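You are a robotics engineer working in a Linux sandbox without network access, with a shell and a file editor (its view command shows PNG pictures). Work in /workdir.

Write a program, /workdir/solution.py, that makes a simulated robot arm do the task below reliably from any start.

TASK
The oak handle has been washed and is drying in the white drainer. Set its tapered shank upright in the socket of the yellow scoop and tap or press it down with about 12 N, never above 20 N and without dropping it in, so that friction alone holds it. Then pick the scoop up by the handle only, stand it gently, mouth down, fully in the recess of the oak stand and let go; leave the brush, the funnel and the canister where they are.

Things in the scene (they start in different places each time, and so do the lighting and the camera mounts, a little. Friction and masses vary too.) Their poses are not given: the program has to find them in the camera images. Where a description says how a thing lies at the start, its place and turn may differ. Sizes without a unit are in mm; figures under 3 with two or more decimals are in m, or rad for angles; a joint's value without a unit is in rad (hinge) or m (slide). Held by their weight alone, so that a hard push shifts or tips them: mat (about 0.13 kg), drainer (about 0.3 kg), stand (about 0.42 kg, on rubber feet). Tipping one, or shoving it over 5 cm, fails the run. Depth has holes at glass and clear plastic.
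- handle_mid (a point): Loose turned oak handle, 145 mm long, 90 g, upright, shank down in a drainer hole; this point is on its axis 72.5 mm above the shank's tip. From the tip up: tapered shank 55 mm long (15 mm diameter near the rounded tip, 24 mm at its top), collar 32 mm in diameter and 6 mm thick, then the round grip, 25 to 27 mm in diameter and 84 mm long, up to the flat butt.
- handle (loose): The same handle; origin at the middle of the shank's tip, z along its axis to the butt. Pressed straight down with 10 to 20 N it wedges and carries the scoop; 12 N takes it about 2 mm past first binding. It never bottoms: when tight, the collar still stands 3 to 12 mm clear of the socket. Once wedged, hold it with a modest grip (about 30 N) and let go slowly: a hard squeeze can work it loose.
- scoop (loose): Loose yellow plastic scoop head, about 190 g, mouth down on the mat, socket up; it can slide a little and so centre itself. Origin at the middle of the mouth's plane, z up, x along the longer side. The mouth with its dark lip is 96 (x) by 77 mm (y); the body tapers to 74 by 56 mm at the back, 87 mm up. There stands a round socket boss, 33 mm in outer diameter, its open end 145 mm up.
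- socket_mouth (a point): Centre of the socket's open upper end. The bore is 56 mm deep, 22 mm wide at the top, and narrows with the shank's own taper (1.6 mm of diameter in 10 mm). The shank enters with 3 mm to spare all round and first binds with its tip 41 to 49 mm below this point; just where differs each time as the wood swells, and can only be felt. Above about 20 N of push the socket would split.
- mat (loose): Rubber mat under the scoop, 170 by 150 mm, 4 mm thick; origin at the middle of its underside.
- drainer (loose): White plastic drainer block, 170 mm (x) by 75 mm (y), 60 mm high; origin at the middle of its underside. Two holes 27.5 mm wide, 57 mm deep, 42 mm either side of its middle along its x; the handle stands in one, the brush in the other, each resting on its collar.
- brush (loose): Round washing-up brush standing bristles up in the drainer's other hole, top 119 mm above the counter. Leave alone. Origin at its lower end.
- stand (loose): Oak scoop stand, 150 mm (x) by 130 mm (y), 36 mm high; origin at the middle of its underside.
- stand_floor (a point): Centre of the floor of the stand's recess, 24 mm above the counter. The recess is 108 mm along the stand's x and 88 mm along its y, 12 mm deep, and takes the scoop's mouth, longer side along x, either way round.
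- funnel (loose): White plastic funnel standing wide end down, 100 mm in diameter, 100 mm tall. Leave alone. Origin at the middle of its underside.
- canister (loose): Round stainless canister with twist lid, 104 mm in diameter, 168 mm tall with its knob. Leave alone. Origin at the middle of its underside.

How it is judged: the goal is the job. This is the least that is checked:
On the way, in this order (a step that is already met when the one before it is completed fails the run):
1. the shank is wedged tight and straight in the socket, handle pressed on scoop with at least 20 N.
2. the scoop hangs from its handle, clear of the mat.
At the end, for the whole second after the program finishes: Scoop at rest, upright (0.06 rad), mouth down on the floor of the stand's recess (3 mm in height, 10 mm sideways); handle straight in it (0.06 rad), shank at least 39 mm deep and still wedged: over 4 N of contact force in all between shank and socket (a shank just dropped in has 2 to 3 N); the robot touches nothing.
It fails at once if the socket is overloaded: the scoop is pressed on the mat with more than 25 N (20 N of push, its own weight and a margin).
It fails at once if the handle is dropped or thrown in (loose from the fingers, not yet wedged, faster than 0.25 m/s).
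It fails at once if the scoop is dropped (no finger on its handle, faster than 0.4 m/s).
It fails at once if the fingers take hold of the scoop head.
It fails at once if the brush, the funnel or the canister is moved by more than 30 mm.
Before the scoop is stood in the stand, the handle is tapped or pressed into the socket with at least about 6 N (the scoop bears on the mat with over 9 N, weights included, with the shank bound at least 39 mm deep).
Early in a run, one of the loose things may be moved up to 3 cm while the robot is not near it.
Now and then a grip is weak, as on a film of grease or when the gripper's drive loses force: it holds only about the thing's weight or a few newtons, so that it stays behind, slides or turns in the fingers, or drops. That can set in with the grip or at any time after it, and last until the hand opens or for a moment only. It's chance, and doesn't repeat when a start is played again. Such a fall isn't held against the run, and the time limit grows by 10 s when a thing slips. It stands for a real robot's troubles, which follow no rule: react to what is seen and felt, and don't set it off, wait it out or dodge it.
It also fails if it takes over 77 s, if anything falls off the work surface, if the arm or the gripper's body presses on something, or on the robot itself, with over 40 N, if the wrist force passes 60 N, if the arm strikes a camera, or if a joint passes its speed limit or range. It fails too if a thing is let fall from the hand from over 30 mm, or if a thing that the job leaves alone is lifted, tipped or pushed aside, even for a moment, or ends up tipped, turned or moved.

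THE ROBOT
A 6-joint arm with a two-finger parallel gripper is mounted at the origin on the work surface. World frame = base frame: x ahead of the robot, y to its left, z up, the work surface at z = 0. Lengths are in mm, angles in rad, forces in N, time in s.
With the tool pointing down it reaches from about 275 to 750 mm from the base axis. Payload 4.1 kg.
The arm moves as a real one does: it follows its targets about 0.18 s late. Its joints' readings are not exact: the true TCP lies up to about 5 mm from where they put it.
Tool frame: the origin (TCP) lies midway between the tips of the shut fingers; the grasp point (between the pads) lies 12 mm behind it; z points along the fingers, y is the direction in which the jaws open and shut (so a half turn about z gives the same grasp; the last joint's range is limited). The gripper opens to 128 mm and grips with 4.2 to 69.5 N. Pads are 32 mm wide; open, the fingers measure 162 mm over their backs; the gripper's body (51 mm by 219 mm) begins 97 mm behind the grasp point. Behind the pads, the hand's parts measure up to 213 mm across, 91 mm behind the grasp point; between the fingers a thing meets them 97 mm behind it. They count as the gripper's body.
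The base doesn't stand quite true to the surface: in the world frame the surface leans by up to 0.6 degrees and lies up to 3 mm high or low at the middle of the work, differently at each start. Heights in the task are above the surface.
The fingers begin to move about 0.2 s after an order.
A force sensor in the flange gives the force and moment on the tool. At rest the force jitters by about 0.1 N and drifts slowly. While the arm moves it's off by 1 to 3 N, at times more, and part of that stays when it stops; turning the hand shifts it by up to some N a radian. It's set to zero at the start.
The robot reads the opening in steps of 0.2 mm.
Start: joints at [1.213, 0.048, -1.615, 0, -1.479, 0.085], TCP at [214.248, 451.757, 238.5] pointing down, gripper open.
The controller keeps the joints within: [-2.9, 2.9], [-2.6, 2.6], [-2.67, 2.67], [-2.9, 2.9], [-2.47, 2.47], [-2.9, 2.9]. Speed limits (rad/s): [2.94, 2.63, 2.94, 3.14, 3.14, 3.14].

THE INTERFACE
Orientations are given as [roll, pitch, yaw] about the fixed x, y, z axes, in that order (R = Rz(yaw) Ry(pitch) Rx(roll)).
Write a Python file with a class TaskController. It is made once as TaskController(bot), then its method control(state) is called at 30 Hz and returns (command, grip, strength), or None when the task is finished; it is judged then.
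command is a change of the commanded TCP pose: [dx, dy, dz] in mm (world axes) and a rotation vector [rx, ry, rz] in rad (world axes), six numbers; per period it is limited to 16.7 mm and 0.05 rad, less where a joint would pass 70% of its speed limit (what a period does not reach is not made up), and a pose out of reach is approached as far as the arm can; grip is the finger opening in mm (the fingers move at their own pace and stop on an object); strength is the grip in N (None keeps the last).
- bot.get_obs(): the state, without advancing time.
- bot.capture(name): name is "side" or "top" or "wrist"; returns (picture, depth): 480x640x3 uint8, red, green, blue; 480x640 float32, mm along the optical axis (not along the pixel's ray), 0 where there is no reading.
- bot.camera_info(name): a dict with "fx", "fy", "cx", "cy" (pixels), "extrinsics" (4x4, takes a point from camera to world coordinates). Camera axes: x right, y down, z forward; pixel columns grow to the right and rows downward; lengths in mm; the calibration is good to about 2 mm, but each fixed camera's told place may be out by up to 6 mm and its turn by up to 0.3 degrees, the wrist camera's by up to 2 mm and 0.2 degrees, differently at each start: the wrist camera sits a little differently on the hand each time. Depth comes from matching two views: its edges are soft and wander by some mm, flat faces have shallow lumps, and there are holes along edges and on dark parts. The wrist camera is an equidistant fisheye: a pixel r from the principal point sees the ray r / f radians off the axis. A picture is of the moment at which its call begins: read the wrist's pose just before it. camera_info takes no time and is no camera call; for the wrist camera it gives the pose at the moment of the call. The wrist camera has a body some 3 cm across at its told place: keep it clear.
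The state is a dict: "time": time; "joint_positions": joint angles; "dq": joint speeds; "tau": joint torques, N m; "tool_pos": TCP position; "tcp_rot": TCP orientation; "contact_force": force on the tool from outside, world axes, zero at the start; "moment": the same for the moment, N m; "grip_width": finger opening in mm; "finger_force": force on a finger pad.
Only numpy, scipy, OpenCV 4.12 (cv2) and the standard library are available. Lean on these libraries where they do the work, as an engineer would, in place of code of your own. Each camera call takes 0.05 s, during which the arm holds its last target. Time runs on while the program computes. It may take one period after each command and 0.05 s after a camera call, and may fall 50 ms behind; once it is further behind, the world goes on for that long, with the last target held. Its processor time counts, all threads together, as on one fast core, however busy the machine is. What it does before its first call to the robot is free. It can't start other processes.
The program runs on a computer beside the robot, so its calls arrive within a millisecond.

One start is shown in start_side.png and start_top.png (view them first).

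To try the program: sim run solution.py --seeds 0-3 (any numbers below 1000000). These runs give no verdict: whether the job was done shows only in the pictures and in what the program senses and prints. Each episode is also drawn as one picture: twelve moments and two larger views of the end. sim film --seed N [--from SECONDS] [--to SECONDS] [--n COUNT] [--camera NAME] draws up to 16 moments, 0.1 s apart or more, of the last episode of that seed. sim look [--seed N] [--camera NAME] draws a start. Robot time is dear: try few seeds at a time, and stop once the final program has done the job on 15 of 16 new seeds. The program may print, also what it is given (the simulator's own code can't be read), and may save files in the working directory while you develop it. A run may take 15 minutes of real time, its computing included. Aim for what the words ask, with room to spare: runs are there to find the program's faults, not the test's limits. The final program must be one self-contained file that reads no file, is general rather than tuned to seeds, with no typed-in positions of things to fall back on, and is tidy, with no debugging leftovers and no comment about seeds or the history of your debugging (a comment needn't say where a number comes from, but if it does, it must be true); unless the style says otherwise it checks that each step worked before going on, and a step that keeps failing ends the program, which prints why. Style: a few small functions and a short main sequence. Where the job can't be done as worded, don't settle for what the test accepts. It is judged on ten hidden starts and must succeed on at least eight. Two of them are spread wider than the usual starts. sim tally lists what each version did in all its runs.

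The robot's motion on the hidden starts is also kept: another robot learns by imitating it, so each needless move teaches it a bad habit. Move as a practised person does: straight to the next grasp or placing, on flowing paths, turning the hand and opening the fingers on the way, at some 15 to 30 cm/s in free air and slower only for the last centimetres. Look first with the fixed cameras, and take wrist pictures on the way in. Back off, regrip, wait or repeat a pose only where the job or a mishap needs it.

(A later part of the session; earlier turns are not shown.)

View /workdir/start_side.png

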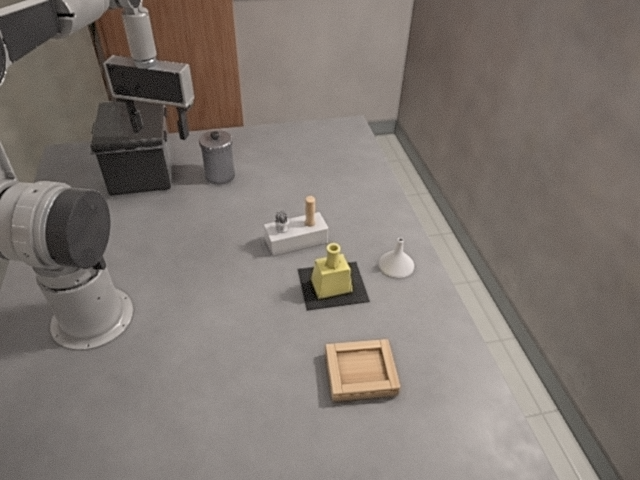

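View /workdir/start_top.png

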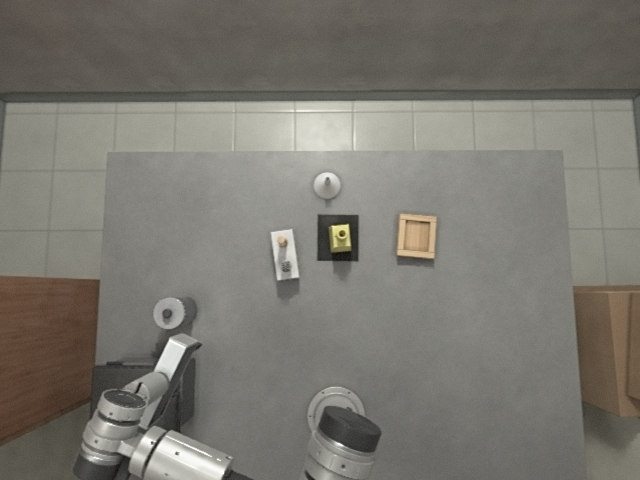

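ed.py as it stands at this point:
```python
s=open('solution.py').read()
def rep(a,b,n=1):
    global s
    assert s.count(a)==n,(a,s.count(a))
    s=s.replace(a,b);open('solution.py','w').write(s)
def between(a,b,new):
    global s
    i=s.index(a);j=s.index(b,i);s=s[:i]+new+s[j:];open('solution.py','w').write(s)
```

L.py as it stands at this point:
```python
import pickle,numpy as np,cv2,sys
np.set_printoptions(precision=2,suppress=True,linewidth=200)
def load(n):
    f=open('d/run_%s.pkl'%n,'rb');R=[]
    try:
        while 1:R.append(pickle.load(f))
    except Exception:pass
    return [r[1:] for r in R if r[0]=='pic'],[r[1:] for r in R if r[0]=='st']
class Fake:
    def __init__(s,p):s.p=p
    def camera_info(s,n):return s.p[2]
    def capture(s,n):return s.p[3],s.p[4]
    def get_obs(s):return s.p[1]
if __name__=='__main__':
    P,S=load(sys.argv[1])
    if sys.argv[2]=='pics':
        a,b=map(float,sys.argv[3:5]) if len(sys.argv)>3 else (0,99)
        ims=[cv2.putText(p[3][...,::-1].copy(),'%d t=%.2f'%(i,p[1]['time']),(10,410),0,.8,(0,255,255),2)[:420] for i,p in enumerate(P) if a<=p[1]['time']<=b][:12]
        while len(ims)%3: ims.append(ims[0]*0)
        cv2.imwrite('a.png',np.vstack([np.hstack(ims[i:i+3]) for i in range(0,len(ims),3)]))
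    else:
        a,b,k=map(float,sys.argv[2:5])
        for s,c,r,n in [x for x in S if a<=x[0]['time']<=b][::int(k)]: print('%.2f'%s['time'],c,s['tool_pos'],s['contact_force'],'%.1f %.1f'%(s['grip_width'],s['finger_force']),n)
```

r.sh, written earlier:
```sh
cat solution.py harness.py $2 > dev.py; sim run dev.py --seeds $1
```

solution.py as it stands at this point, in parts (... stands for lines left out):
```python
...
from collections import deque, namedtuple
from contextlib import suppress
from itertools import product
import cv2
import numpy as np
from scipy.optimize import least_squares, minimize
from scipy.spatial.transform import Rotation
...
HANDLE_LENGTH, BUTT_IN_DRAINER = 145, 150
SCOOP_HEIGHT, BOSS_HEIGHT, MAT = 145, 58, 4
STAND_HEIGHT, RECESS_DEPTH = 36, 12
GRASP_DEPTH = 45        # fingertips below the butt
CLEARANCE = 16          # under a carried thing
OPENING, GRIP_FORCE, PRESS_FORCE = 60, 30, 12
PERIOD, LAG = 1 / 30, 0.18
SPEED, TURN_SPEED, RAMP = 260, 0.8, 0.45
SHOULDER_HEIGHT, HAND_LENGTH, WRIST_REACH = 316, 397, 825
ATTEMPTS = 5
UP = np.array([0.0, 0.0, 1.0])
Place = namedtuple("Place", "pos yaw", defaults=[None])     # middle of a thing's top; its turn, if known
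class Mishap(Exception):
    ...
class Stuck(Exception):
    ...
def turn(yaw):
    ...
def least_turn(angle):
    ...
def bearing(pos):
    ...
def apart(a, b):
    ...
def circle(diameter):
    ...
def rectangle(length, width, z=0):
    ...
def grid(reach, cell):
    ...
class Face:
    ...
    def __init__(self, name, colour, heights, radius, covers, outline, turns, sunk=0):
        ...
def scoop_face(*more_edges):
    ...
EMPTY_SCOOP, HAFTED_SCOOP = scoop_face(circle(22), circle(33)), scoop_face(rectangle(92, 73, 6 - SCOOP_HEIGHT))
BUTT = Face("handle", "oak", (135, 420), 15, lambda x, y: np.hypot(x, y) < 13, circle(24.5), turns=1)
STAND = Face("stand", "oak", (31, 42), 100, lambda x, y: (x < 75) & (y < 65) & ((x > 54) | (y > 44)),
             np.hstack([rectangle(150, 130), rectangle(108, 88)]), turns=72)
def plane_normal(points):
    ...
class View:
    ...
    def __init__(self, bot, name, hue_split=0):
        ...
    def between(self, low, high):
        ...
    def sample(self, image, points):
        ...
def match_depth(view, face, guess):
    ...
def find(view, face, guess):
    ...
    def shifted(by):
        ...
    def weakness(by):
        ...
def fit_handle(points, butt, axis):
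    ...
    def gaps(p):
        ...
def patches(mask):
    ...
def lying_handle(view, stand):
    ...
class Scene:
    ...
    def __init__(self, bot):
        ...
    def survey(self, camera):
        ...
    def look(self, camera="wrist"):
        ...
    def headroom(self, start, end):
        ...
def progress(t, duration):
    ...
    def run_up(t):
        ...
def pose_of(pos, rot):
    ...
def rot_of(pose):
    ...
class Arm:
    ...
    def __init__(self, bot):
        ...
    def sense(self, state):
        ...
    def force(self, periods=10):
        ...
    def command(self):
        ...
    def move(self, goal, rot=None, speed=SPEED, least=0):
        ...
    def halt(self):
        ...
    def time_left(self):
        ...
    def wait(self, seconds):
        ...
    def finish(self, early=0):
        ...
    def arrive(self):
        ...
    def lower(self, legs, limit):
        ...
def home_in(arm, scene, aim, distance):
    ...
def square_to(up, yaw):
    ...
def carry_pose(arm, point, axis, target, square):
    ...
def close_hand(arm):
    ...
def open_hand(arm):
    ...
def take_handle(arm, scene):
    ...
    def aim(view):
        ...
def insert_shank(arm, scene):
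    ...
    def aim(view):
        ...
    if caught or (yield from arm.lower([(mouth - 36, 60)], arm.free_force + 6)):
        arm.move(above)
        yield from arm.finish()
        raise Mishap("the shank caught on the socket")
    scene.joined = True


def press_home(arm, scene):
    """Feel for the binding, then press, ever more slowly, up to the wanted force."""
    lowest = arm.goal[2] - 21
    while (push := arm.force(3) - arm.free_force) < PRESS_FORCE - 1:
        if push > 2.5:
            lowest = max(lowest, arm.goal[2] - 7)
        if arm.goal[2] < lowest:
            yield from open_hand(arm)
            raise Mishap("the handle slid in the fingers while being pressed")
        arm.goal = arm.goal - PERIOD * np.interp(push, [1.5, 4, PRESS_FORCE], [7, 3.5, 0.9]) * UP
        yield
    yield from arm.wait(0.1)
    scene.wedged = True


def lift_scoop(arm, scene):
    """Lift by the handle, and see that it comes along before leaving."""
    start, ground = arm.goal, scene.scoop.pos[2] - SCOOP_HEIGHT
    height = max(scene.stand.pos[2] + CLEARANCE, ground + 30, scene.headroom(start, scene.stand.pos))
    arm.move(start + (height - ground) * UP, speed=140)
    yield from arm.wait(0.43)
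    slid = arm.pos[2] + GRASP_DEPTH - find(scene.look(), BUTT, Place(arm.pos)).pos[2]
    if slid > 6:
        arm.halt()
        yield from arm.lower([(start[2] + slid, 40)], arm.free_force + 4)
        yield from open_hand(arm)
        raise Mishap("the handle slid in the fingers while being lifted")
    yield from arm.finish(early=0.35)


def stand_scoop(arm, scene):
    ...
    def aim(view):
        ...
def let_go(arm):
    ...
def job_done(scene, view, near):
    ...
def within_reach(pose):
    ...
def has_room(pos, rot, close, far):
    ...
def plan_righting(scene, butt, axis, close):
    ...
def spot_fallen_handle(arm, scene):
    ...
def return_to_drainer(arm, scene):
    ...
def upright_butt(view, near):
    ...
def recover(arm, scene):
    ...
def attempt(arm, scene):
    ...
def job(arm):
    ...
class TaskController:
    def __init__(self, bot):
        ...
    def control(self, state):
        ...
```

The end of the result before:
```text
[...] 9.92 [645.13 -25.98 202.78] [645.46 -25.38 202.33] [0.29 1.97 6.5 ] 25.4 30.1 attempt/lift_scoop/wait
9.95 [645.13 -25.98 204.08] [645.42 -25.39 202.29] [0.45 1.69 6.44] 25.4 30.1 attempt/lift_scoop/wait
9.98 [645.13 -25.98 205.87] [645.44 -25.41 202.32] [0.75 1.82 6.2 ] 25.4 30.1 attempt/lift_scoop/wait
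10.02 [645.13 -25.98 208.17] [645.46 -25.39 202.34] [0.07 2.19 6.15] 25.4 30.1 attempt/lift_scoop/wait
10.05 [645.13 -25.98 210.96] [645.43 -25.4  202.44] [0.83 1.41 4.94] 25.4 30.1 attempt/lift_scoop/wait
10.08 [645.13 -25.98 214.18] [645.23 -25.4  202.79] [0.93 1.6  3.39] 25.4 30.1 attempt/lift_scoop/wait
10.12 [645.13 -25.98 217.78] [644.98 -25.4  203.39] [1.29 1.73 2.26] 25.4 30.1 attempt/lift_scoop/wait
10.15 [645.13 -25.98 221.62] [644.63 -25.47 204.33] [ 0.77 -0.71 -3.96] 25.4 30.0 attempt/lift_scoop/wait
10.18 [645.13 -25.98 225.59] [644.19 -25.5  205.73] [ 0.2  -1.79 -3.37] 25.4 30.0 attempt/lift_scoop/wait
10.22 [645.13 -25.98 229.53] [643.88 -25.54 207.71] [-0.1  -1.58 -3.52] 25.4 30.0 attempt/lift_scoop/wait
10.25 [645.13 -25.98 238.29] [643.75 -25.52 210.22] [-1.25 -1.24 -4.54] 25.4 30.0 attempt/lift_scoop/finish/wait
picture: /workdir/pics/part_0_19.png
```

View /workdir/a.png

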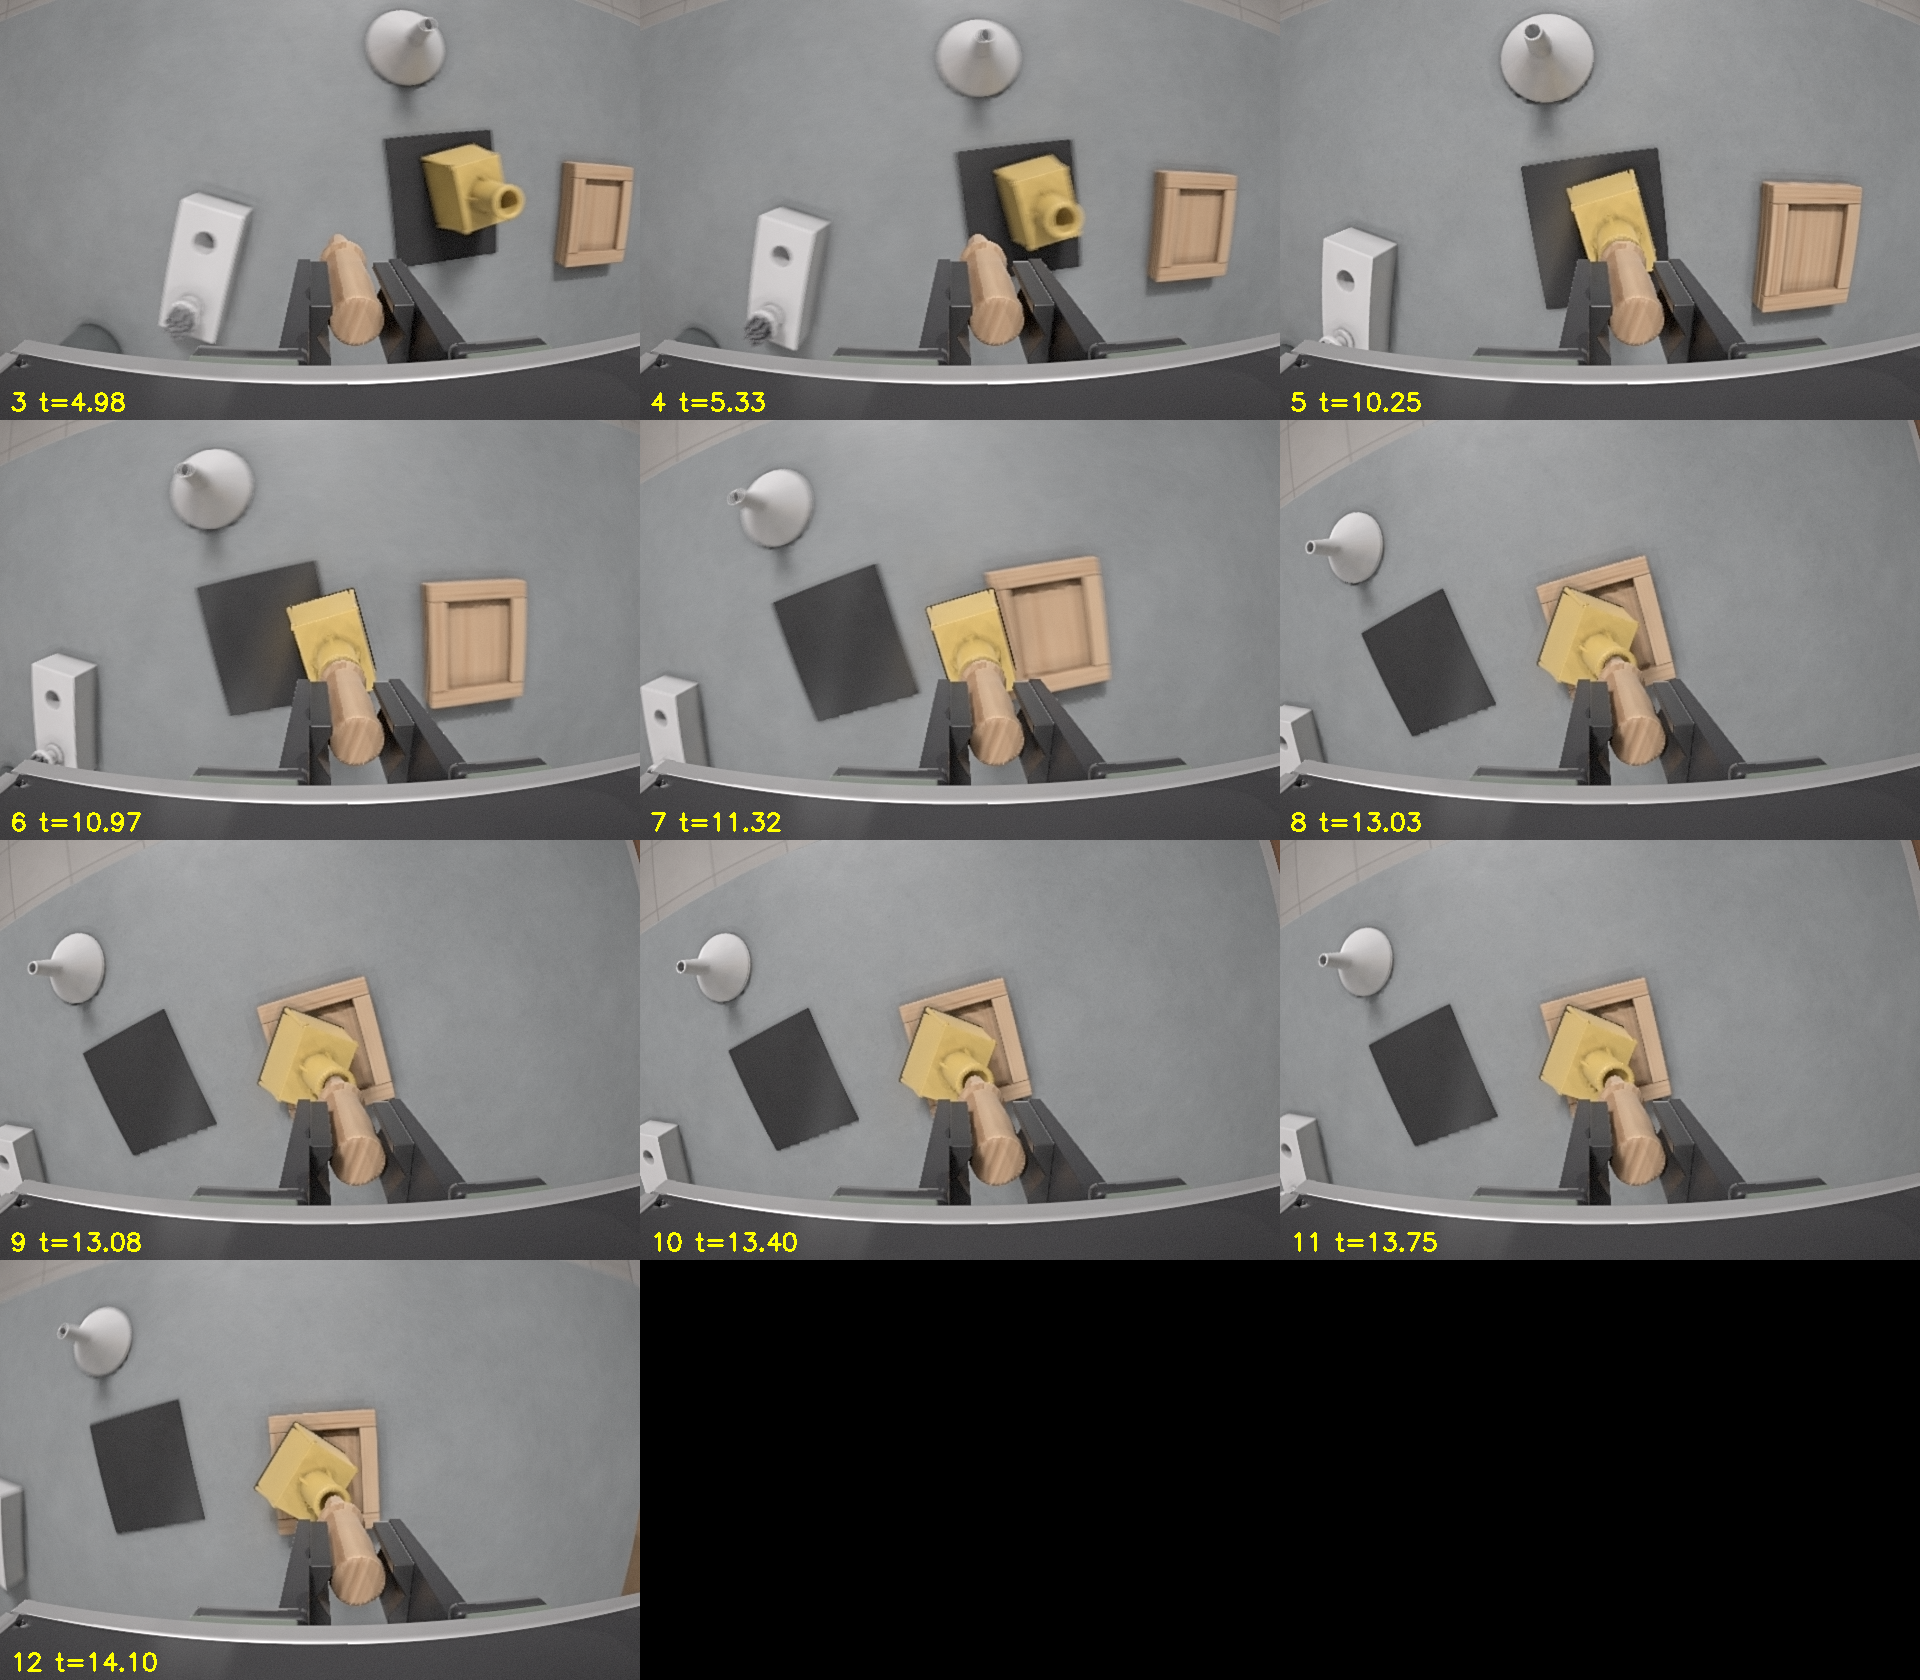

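```bash
cd /workdir; python3 - <<'E'
from ed import *
between("def press_home","def lift_scoop",'''def press_home(arm, scene):
    """Feel for the binding, then press, ever more slowly, until the shank stops giving way under the wanted force."""
    lowest, steady = arm.goal[2] - 21, 0
    while steady < 0.35:
        push = arm.force(3) - arm.free_force
        steady = steady + PERIOD if push > PRESS_FORCE - 0.5 else max(steady - PERIOD, 0)
        if push > 2.5:
            lowest = max(lowest, arm.goal[2] - 7)
        if arm.goal[2] < lowest:
            yield from open_hand(arm)
            raise Mishap("the handle slid in the fingers while being pressed")
        arm.goal = arm.goal - PERIOD * np.interp(push, [1.5, 4, PRESS_FORCE + 1.5, 20], [7, 4, 0, -4]) * UP
        yield
    scene.wedged = True


''')
E
cat > exp.py <<'E'
def stand_scoop(arm,scene):
    global GRIP_FORCE
    yield from arm.finish()
    arm.move(arm.goal-30*UP); c=arm.goal
    for GRIP_FORCE in (20,30,45):
        o=[]
        for k in range(10):
            arm.move(c+[-70*(k%2),0,0],turn(.15*(-1)**k)*arm.goal_rot); yield from arm.wait(.35)
            v=scene.look();t=Place(arm.pos);o.append(145-(find(v,BUTT,t).pos-find(v,HAFTED_SCOOP,t).pos)[2])
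            yield from arm.finish(-.1)
            if o[-1]<38: print(GRIP_FORCE,np.round(o,1)); raise Stuck('off')
        print(GRIP_FORCE,np.round(o,1))
    raise Stuck('exp')
E
sh r.sh 19,22,4,6 exp.py
```

```text
seed 19: stopped at 32.42 s: the program stopped with an error, or used up its computing time (32.42 s)
   {'wrist_N': 14.3, 'joint_speed': 0.22}
    Traceback (most recent call last):
      File "/workdir/dev.py", line 713, in control
        r=_hook(s,st,super().control(st))
                     ~~~~~~~~~~~~~~~^^^^
      File "/workdir/dev.py", line 682, in control
        next(self.steps)
        ~~~~^^^^^^^^^^^^
      File "/workdir/dev.py", line 662, in job
        yield from attempt(arm, scene)
      File "/workdir/dev.py", line 651, in attempt
        yield from stand_scoop(arm, scene)
      File "/workdir/dev.py", line 736, in stand_scoop
        v=scene.look();t=Place(arm.pos);o.append(145-(find(v,BUTT,t).pos-find(v,HAFTED_SCOOP,t).pos)[2])
      File "/workdir/dev.py", line 250, in look
        return View(self.bot, camera, self.hue_split)
      File "/workdir/dev.py", line 116, in __init__
        picture, depth = bot.capture(name)
                         ~~~~~~~~~~~^^^^^^
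      File "/workdir/dev.py", line 699, in capture
        _pk.dump(('pic',n,st,c)+tuple(r),s.f); return r
        ~~~~~~~~^^^^^^^^^^^^^^^^^^^^^^^^^^^^^
    OSError: [Errno 27] File too large
    d/run_52544.pkl
    20 [49.6 49.5 49.3 49.6 49.4 49.6 49.4 49.6 49.3 49.6]
    30 [49.3 49.6 49.3 49.6 49.3 49.5 49.2 49.5 49.3 49.6]
     take_h 3.3 | insert 7.2 | press 10.8 peak 14.3 lat [-1.9  4.5] | lift_s 11.3 | stand 32.3 peak 0.5 pics 30 WEAK 11.7-20.1 20.0
seed 22: stopped at 31.15 s: the program stopped with an error, or used up its computing time (31.15 s)
   {'wrist_N': 13.56, 'joint_speed': 0.2}
    Traceback (most recent call last):
      File "/workdir/dev.py", line 713, in control
        r=_hook(s,st,super().control(st))
                     ~~~~~~~~~~~~~~~^^^^
      File "/workdir/dev.py", line 682, in control
        next(self.steps)
        ~~~~^^^^^^^^^^^^
      File "/workdir/dev.py", line 662, in job
        yield from attempt(arm, scene)
      File "/workdir/dev.py", line 651, in attempt
        yield from stand_scoop(arm, scene)
      File "/workdir/dev.py", line 736, in stand_scoop
        v=scene.look();t=Place(arm.pos);o.append(145-(find(v,BUTT,t).pos-find(v,HAFTED_SCOOP,t).pos)[2])
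      File "/workdir/dev.py", line 250, in look
        return View(self.bot, camera, self.hue_split)
      File "/workdir/dev.py", line 116, in __init__
        picture, depth = bot.capture(name)
                         ~~~~~~~~~~~^^^^^^
      File "/workdir/dev.py", line 699, in capture
        _pk.dump(('pic',n,st,c)+tuple(r),s.f); return r
        ~~~~~~~~^^^^^^^^^^^^^^^^^^^^^^^^^^^^^
    OSError: [Errno 27] File too large
    d/run_59574.pkl
    20 [47.5 47.3 47.2 47.4 47.2 47.4 47.2 47.4 47.2 47.4]
    30 [47.2 47.4 47.2 47.3 47.2 47.3 47.3 47.4 47.2 47.4]
     take_h 3.2 | insert 6.8 | press 9.6 peak 14.6 lat [-1.8 -1.1] | lift_s 10.1 | stand 31.1 peak -0.3 pics 30 WEAK 10.5-18.8 20.0
seed 4: stopped at 36.21 s: the program stopped with an error, or used up its computing time (36.21 s, 0.06 s of it while the program computed)
   {'wrist_N': 12.95, 'joint_speed': 0.36}
    Traceback (most recent call last):
      File "/workdir/dev.py", line 713, in control
        r=_hook(s,st,super().control(st))
                     ~~~~~~~~~~~~~~~^^^^
      File "/workdir/dev.py", line 682, in control
        next(self.steps)
        ~~~~^^^^^^^^^^^^
      File "/workdir/dev.py", line 662, in job
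        yield from attempt(arm, scene)
      File "/workdir/dev.py", line 651, in attempt
        yield from stand_scoop(arm, scene)
      File "/workdir/dev.py", line 736, in stand_scoop
        v=scene.look();t=Place(arm.pos);o.append(145-(find(v,BUTT,t).pos-find(v,HAFTED_SCOOP,t).pos)[2])
      File "/workdir/dev.py", line 250, in look
        return View(self.bot, camera, self.hue_split)
      File "/workdir/dev.py", line 116, in __init__
        picture, depth = bot.capture(name)
                         ~~~~~~~~~~~^^^^^^
      File "/workdir/dev.py", line 699, in capture
        _pk.dump(('pic',n,st,c)+tuple(r),s.f); return r
        ~~~~~~~~^^^^^^^^^^^^^^^^^^^^^^^^^^^^^
    OSError: [Errno 27] File too large
    d/run_57240.pkl
    Mishap at 13.2 s: the handle slid in the fingers while being pressed.
    END off [  74.75 -218.5 ] height -19.8 depth 46.6 butt [3.85 0.96]
    20 [48.7 48.6 48.4 48.7 48.5 48.6 48.5 48.7 48.4 48.7]
    30 [48.4 48.7 48.5 48.6 48.7 48.7 48.4 48.7 48.4 48.7]
     take_h 5.2 | insert 9.4 | press 13.2 peak 3.4 lat [-0.1  0.3] | take_h 14.1 | press 15.5 peak 12.8 lat [-0.3  0.9] | lift_s 16.0 | stand 36.1 peak 0.6 pics 30 WEAK 5.3-24.7 20.0
seed 6: ran (25.38 s)
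   {'wrist_N': 13.81, 'joint_speed': 0.29}
    d/run_51007.pkl
    Mishap at 5.7 s: the handle slipped out of the fingers.
      t=6.37 the scoop is not in sight
    20 [47.9 47.9 47.8 39.3 45.2 39.7 47.8 39.6 45.6 37.3]
    Giving up: off.
4 run
     take_h 5.0 | insert 5.7 | recove 6.3 | take_h 7.9 | insert 11.7 | press 14.9 peak 14.2 lat [-1.1 -4.1] | lift_s 15.3 | stand 24.1 peak -0.3 |  24.1 pics 17 WEAK 5.2-24.1 20.0
```

```bash
cd /workdir; python3 L.py 51007 13.2 15.4 2; python3 L.py 51007 15.4 17.7 6;python3 L.py 51007 17.7 19 1; python3 L.py 51007 4.8 5.8 2; python3 -c "
import pickle
f=open('d/run_51007.pkl','rb')
while 1:
    r=pickle.load(f)
    if r[0]=='fit':
        print(round(r[1],2),r[2],r[3].round(1),round(r[4],2))
        if r[1]>20:break"
```

```text
13.20 [ 656.56 -150.89  204.91] [ 656.68 -151.04  206.21] [ 3.05 -9.36  3.47] 25.4 29.9 attempt/press_home
13.27 [ 656.56 -150.89  204.65] [ 656.68 -151.06  205.82] [ 2.81 -9.85  4.55] 25.4 29.9 attempt/press_home
13.33 [ 656.56 -150.89  204.42] [ 656.7  -151.09  205.55] [  3.14 -10.28   4.81] 25.4 29.9 attempt/press_home
13.40 [ 656.56 -150.89  204.19] [ 656.71 -151.06  205.27] [  2.99 -10.38   5.27] 25.4 29.9 attempt/press_home
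13.47 [ 656.56 -150.89  203.99] [ 656.69 -151.12  205.04] [  2.71 -10.26   5.27] 25.4 29.9 attempt/press_home
13.53 [ 656.56 -150.89  203.8 ] [ 656.72 -151.15  204.87] [  3.01 -10.34   7.14] 25.4 30.0 attempt/press_home
13.60 [ 656.56 -150.89  203.61] [ 656.73 -151.2   204.68] [  2.92 -10.62   5.54] 25.4 30.0 attempt/press_home
13.67 [ 656.56 -150.89  203.44] [ 656.76 -151.21  204.58] [  2.56 -11.04   8.8 ] 25.4 30.0 attempt/press_home
13.73 [ 656.56 -150.89  203.3 ] [ 656.78 -151.26  204.41] [  2.88 -10.67   4.61] 25.4 30.0 attempt/press_home
13.80 [ 656.56 -150.89  203.13] [ 656.76 -151.3   204.22] [  2.43 -11.47   9.34] 25.4 30.0 attempt/press_home
13.87 [ 656.56 -150.89  203.03] [ 656.78 -151.35  204.15] [  2.61 -11.37  10.23] 25.4 30.0 attempt/press_home
13.93 [ 656.56 -150.89  202.96] [ 656.88 -151.33  204.14] [  2.2  -11.17  10.81] 25.4 30.0 attempt/press_home
14.00 [ 656.56 -150.89  202.81] [ 656.84 -151.34  203.91] [  2.29 -10.23   4.33] 25.4 30.0 attempt/press_home
14.07 [ 656.56 -150.89  202.66] [ 656.79 -151.37  203.75] [  2.44 -11.05  11.44] 25.4 30.0 attempt/press_home
14.13 [ 656.56 -150.89  202.6 ] [ 656.83 -151.34  203.73] [  1.94 -11.11  11.03] 25.4 30.0 attempt/press_home
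14.20 [ 656.56 -150.89  202.55] [ 656.88 -151.39  203.72] [  2.19 -10.82  11.94] 25.4 30.0 attempt/press_home
14.27 [ 656.56 -150.89  202.52] [ 656.94 -151.4   203.71] [  1.87 -10.85  12.49] 25.4 30.0 attempt/press_home
14.33 [ 656.56 -150.89  202.51] [ 656.97 -151.41  203.71] [  1.83 -10.82  13.13] 25.4 30.0 attempt/press_home
14.40 [ 656.56 -150.89  202.42] [ 656.84 -151.41  203.38] [  2.16 -10.79   8.35] 25.4 30.0 attempt/press_home
14.47 [ 656.56 -150.89  202.32] [ 656.8  -151.42  203.27] [  2.36 -10.73  11.52] 25.4 30.0 attempt/press_home
14.53 [ 656.56 -150.89  202.27] [ 656.83 -151.43  203.27] [  2.11 -10.92  11.16] 25.4 30.0 attempt/press_home
14.60 [ 656.56 -150.89  202.21] [ 656.85 -151.39  203.24] [  1.78 -10.53  10.73] 25.4 30.0 attempt/press_home
14.67 [ 656.56 -150.89  202.16] [ 656.89 -151.37  203.24] [  1.95 -10.71  11.66] 25.4 30.0 attempt/press_home
14.73 [ 656.56 -150.89  202.13] [ 656.92 -151.42  203.25] [  1.82 -10.97  12.82] 25.4 30.0 attempt/press_home
14.80 [ 656.56 -150.89  202.12] [ 656.94 -151.43  203.26] [  1.76 -10.75  12.99] 25.4 30.0 attempt/press_home
14.87 [ 656.56 -150.89  202.12] [ 656.95 -151.44  203.26] [  1.93 -10.94  13.45] 25.4 30.0 attempt/press_home
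14.93 [ 656.56 -150.89  202.33] [ 656.94 -151.45  203.22] [  1.69 -10.98  13.44] 25.4 30.0 attempt/lift_scoop/wait
15.00 [ 656.56 -150.89  203.65] [ 656.97 -151.43  203.22] [  1.42 -10.63  13.68] 25.4 30.0 attempt/lift_scoop/wait
15.07 [ 656.56 -150.89  206.75] [ 656.98 -151.41  203.25] [  1.73 -10.59  13.58] 25.4 30.0 attempt/lift_scoop/wait
15.13 [ 656.56 -150.89  211.84] [ 656.88 -151.4   203.29] [  2.92 -10.03   7.77] 25.4 30.0 attempt/lift_scoop/wait
15.20 [ 656.56 -150.89  218.63] [ 656.22 -150.94  203.8 ] [ 4.4  -6.31 -2.67] 25.4 30.0 attempt/lift_scoop/wait
15.27 [ 656.56 -150.89  226.39] [ 655.21 -150.28  205.85] [ 3.39 -5.97 -4.24] 25.4 29.9 attempt/lift_scoop/wait
15.33 [ 656.56 -150.89  238.82] [ 654.92 -150.25  210.54] [ 2.59 -7.12 -3.73] 25.4 29.9 attempt/stand_scoop/finish/wait
15.42 [ 656.56 -150.89  241.54] [ 655.92 -150.41  219.45] [ 3.24 -5.61 -2.68] 25.4 29.9 attempt/stand_scoop/finish/wait
15.62 [ 656.56 -150.89  248.11] [ 657.58 -150.71  240.64] [ 3.28 -6.24 -2.51] 25.4 29.9 attempt/stand_scoop/finish/wait
15.82 [ 656.56 -150.89  241.58] [ 657.37 -150.63  247.85] [ 3.32 -5.83 -3.27] 25.6 19.9 attempt/stand_scoop/wait
16.02 [ 656.56 -150.89  220.57] [ 657.38 -150.97  240.05] [ 2.74 -6.96 -1.07] 25.6 19.9 attempt/stand_scoop/wait
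16.27 [ 656.56 -150.89  218.12] [ 654.02 -150.41  217.97] [ 3.88 -6.31 -3.81] 25.6 19.9 attempt/stand_scoop/finish/wait
16.47 [ 656.15 -150.89  218.12] [ 655.83 -150.77  217.42] [ 3.98 -5.68 -2.8 ] 25.6 19.9 attempt/stand_scoop/wait
16.67 [ 638.59 -150.89  218.12] [ 656.15 -150.82  218.31] [ 4.76 -5.97 -2.47] 25.6 19.9 attempt/stand_scoop/wait
16.92 [ 595.54 -150.89  218.12] [ 629.9  -150.21  216.24] [ 3.42 -5.51 -1.3 ] 25.6 19.9 attempt/stand_scoop/finish/wait
17.12 [ 586.56 -150.89  218.12] [ 597.32 -150.42  218.9 ] [ 2.43 -6.34 -1.88] 25.6 19.9 attempt/stand_scoop/finish/wait
17.32 [ 586.96 -150.89  218.12] [ 587.38 -150.87  221.33] [ 2.73 -6.06 -2.74] 25.6 19.9 attempt/stand_scoop/wait
17.52 [ 604.53 -150.89  218.12] [ 588.9  -151.01  216.62] [ 3.05 -6.2  -3.33] 25.6 19.9 attempt/stand_scoop/wait
17.73 [ 643.28 -150.89  218.12] [ 608.5  -151.56  219.42] [ 2.98 -6.48 -2.37] 25.6 19.9 attempt/stand_scoop/finish/wait
17.77 [ 647.58 -150.89  218.12] [ 614.03 -151.67  219.53] [ 4.56 -5.23 -1.36] 25.6 19.9 attempt/stand_scoop/finish/wait
17.80 [ 650.98 -150.89  218.12] [ 619.15 -151.69  219.31] [ 4.16 -6.74 -2.64] 25.6 19.9 attempt/stand_scoop/finish/wait
17.83 [ 653.49 -150.89  218.12] [ 624.15 -151.58  219.02] [ 2.8  -5.87 -2.62] 25.6 19.9 attempt/stand_scoop/finish/wait
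17.87 [ 655.17 -150.89  218.12] [ 629.49 -151.5   218.72] [ 3.47 -6.29 -2.85] 25.6 19.9 attempt/stand_scoop/finish/wait
17.90 [ 656.11 -150.89  218.12] [ 635.36 -151.42  218.42] [ 3.1  -7.49 -0.72] 25.6 19.9 attempt/stand_scoop/finish/wait
17.93 [ 656.49 -150.89  218.12] [ 641.26 -151.5   217.99] [ 3.81 -7.15 -2.95] 25.6 19.9 attempt/stand_scoop/finish/wait
17.97 [ 656.56 -150.89  218.12] [ 646.7  -151.54  217.36] [ 4.33 -6.57 -1.74] 25.6 19.9 attempt/stand_scoop/finish/wait
18.00 [ 656.56 -150.89  218.12] [ 651.16 -151.57  216.52] [ 3.99 -6.14 -2.72] 25.6 19.9 attempt/stand_scoop/finish/wait
18.03 [ 656.56 -150.89  218.12] [ 654.41 -151.56  215.59] [ 5.06 -5.27 -2.67] 25.6 19.9 attempt/stand_scoop/finish/wait
18.07 [ 656.56 -150.89  218.12] [ 656.39 -151.56  214.7 ] [ 4.76 -5.63 -1.86] 25.6 19.9 attempt/stand_scoop/finish/wait
18.10 [ 656.56 -150.89  218.12] [ 657.22 -151.43  213.96] [ 4.99 -6.36 -3.02] 25.6 19.9 attempt/stand_scoop/finish/wait
18.13 [ 656.51 -150.89  218.12] [ 657.19 -151.26  213.61] [ 4.29 -5.71 -3.18] 25.6 19.9 attempt/stand_scoop/wait
18.17 [ 656.15 -150.89  218.12] [ 656.68 -151.09  213.69] [ 3.49 -6.31 -3.03] 25.6 19.9 attempt/stand_scoop/wait
18.20 [ 655.26 -150.89  218.12] [ 656.07 -150.91  214.23] [ 3.26 -5.31 -1.19] 25.6 12.4 attempt/stand_scoop/wait
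18.23 [ 653.65 -150.89  218.12] [ 655.57 -150.8   215.14] [ 3.3  -5.66 -4.16] 25.6 20.0 attempt/stand_scoop/wait
18.27 [ 651.2  -150.89  218.12] [ 655.33 -150.85  216.46] [ 3.3  -6.17 -0.81] 25.6 20.0 attempt/stand_scoop/wait
18.30 [ 647.86 -150.89  218.12] [ 655.11 -150.87  217.7 ] [ 3.49 -6.14 -0.42] 25.6 20.0 attempt/stand_scoop/wait
18.33 [ 643.64 -150.89  218.12] [ 654.93 -150.88  218.92] [ 3.   -6.59 -0.57] 25.6 20.0 attempt/stand_scoop/wait
18.37 [ 638.59 -150.89  218.12] [ 654.53 -150.85  219.82] [ 2.98 -5.46 -0.22] 25.6 20.0 attempt/stand_scoop/wait
18.40 [ 632.86 -150.89  218.12] [ 653.94 -150.78  220.24] [ 4.77 -6.02  0.3 ] 25.6 20.0 attempt/stand_scoop/wait
18.43 [ 626.65 -150.89  218.12] [ 652.73 -150.6   220.22] [ 5.58 -5.66 -0.29] 25.6 20.0 attempt/stand_scoop/wait
18.47 [ 620.17 -150.89  218.12] [ 650.7  -150.48  219.79] [ 6.21 -5.02 -0.38] 25.6 20.0 attempt/stand_scoop/wait
18.50 [ 609.17 -150.89  218.12] [ 647.54 -150.39  219.09] [ 5.56 -5.6   1.58] 25.6 20.0 attempt/stand_scoop/finish/wait
18.58 [ 599.84 -150.89  218.12] [ 635.63 -150.3   217.66] [ 6.25 -5.3   0.88] 25.6 20.0 attempt/stand_scoop/finish/wait
18.62 [ 595.54 -150.89  218.12] [ 630.07 -150.18  217.65] [ 5.23 -5.51  0.13] 25.6 20.0 attempt/stand_scoop/finish/wait
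18.65 [ 592.13 -150.89  218.12] [ 624.89 -150.12  217.97] [ 6.01 -6.13  0.67] 25.6 20.0 attempt/stand_scoop/finish/wait
18.68 [ 589.62 -150.89  218.12] [ 619.82 -150.16  218.38] [ 6.2  -6.4   1.19] 25.6 20.0 attempt/stand_scoop/finish/wait
18.72 [ 587.95 -150.89  218.12] [ 614.31 -150.31  218.73] [ 6.57 -5.65  0.13] 25.6 20.0 attempt/stand_scoop/finish/wait
18.75 [ 587.01 -150.89  218.12] [ 608.39 -150.37  219.08] [ 5.46 -5.85 -0.82] 25.6 20.0 attempt/stand_scoop/finish/wait
18.78 [ 586.62 -150.89  218.12] [ 602.42 -150.36  219.37] [ 4.52 -6.45  0.11] 25.6 20.0 attempt/stand_scoop/finish/wait
18.82 [ 586.56 -150.89  218.12] [ 596.98 -150.3   219.83] [ 3.22 -6.07  0.16] 25.6 20.0 attempt/stand_scoop/finish/wait
18.85 [ 586.56 -150.89  218.12] [ 592.51 -150.2   220.35] [ 1.65 -6.41 -0.68] 25.6 20.0 attempt/stand_scoop/finish/wait
18.88 [ 586.56 -150.89  218.12] [ 589.32 -150.21  220.98] [ 1.65 -6.66 -0.94] 25.6 20.0 attempt/stand_scoop/finish/wait
18.92 [ 586.56 -150.89  218.12] [ 587.37 -150.3   221.55] [ 2.02 -7.37 -0.19] 25.6 20.0 attempt/stand_scoop/finish/wait
18.95 [ 586.56 -150.89  218.12] [ 586.58 -150.4   222.06] [ 2.44 -6.17 -0.09] 25.6 20.0 attempt/stand_scoop/finish/wait
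18.98 [ 586.61 -150.89  218.12] [ 586.58 -150.59  222.22] [ 3.19 -6.64  0.24] 25.6 20.0 attempt/stand_scoop/wait
4.82 [ 528.53 -361.83  107.71] [ 529.12 -361.84  108.45] [ 3.01 -6.45  0.41] 52.9 0.0 attempt/take_handle/close_hand
4.88 [ 528.53 -361.83  107.71] [ 529.24 -361.96  108.56] [ 2.72 -6.22  0.08] 40.4 0.0 attempt/take_handle/close_hand
4.95 [ 528.53 -361.83  107.71] [ 529.24 -361.92  108.49] [ 2.77 -6.73  0.21] 26.7 0.1 attempt/take_handle/close_hand
5.02 [ 528.53 -361.83  107.71] [ 529.15 -361.94  108.42] [ 2.53 -6.22  3.74] 25.4 29.9 attempt/take_handle/close_hand/wait
5.08 [ 528.53 -361.83  107.75] [ 529.17 -361.92  108.4 ] [ 2.89 -6.46  3.62] 25.4 29.9 attempt/insert_shank/finish/wait
5.15 [ 528.53 -361.83  108.85] [ 529.14 -361.92  108.38] [ 3.08 -6.    3.6 ] 25.4 29.9 attempt/insert_shank/finish/wait
5.22 [ 528.53 -361.83  112.56] [ 528.98 -361.83  108.2 ] [ 2.99 -6.36  0.5 ] 25.8 7.2 attempt/insert_shank/finish/wait
5.28 [ 528.53 -361.83  119.79] [ 528.84 -361.74  108.15] [ 3.16 -7.03 -0.5 ] 25.8 6.1 attempt/insert_shank/finish/wait
5.35 [ 528.53 -361.83  130.82] [ 527.82 -361.2   108.92] [ 3.21 -6.52 -1.7 ] 25.8 6.0 attempt/insert_shank/finish/wait
5.42 [ 528.53 -361.83  145.23] [ 526.78 -360.69  112.32] [ 3.36 -6.9  -2.37] 25.8 6.0 attempt/insert_shank/finish/wait
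5.48 [ 528.53 -361.83  161.88] [ 526.46 -360.61  119.68] [ 4.26 -7.37 -1.65] 25.8 6.0 attempt/insert_shank/finish/wait
5.55 [ 528.53 -361.83  179.22] [ 526.84 -360.86  131.27] [ 3.71 -7.11  0.38] 25.8 6.0 attempt/insert_shank/finish/wait
5.62 [ 528.53 -361.83  196.56] [ 527.6  -361.31  146.22] [ 4.16 -5.12 -0.06] 25.6 6.0 attempt/insert_shank/finish/wait
5.68 [ 528.53 -361.83  205.29] [ 528.28 -361.75  163.16] [ 2.75 -6.46  0.75] 9.5 0.0 recover/finish/wait
5.75 [ 528.49 -361.81  206.65] [ 528.92 -362.13  180.81] [ 1.41 -5.77  0.93] 2.4 0.0 recover/finish/wait
3.27 handle [ 530.8 -360.6  152.6] -0.01
3.62 handle [ 529.1 -361.9  152.7] 0.04
6.37 handle [ 527.2 -362.8  152.9] 0.01
6.37 handle [ 527.2 -362.8  152.9] 0.01
6.37 handle [ 527.2 -362.8  152.9] 0.01
9.48 scoop [ 655.5 -151.9  150.6] -0.14
9.48 handle [ 578.8 -270.6  313.4] 0.0
9.83 scoop [ 655.5 -152.1  151. ] -0.14
9.83 handle [ 621.4 -195.9  313.8] 0.03
15.38 handle [ 655.8 -152.2  255.6] -0.02
16.1 handle [ 657.8 -152.9  281.7] -0.01
16.1 scoop [ 657.1 -150.6  184.6] -0.1
16.85 handle [ 648.2 -152.1  261.7] -0.02
16.85 scoop [ 647.3 -150.1  164.6] -0.01
17.7 handle [ 597.3 -153.2  262.8] 0.01
17.7 scoop [ 594.5 -150.7  165.5] -0.12
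18.55 handle [ 648.2 -151.9  259.6] 0.01
18.55 scoop [ 651.2 -152.6  153.8] 0.03
19.4 handle [ 595.1 -152.5  258.3] 0.02
19.4 scoop [ 620.7 -156.8  158.5] -0.25
20.25 handle [ 647.2 -151.8  259.4] 0.01
```

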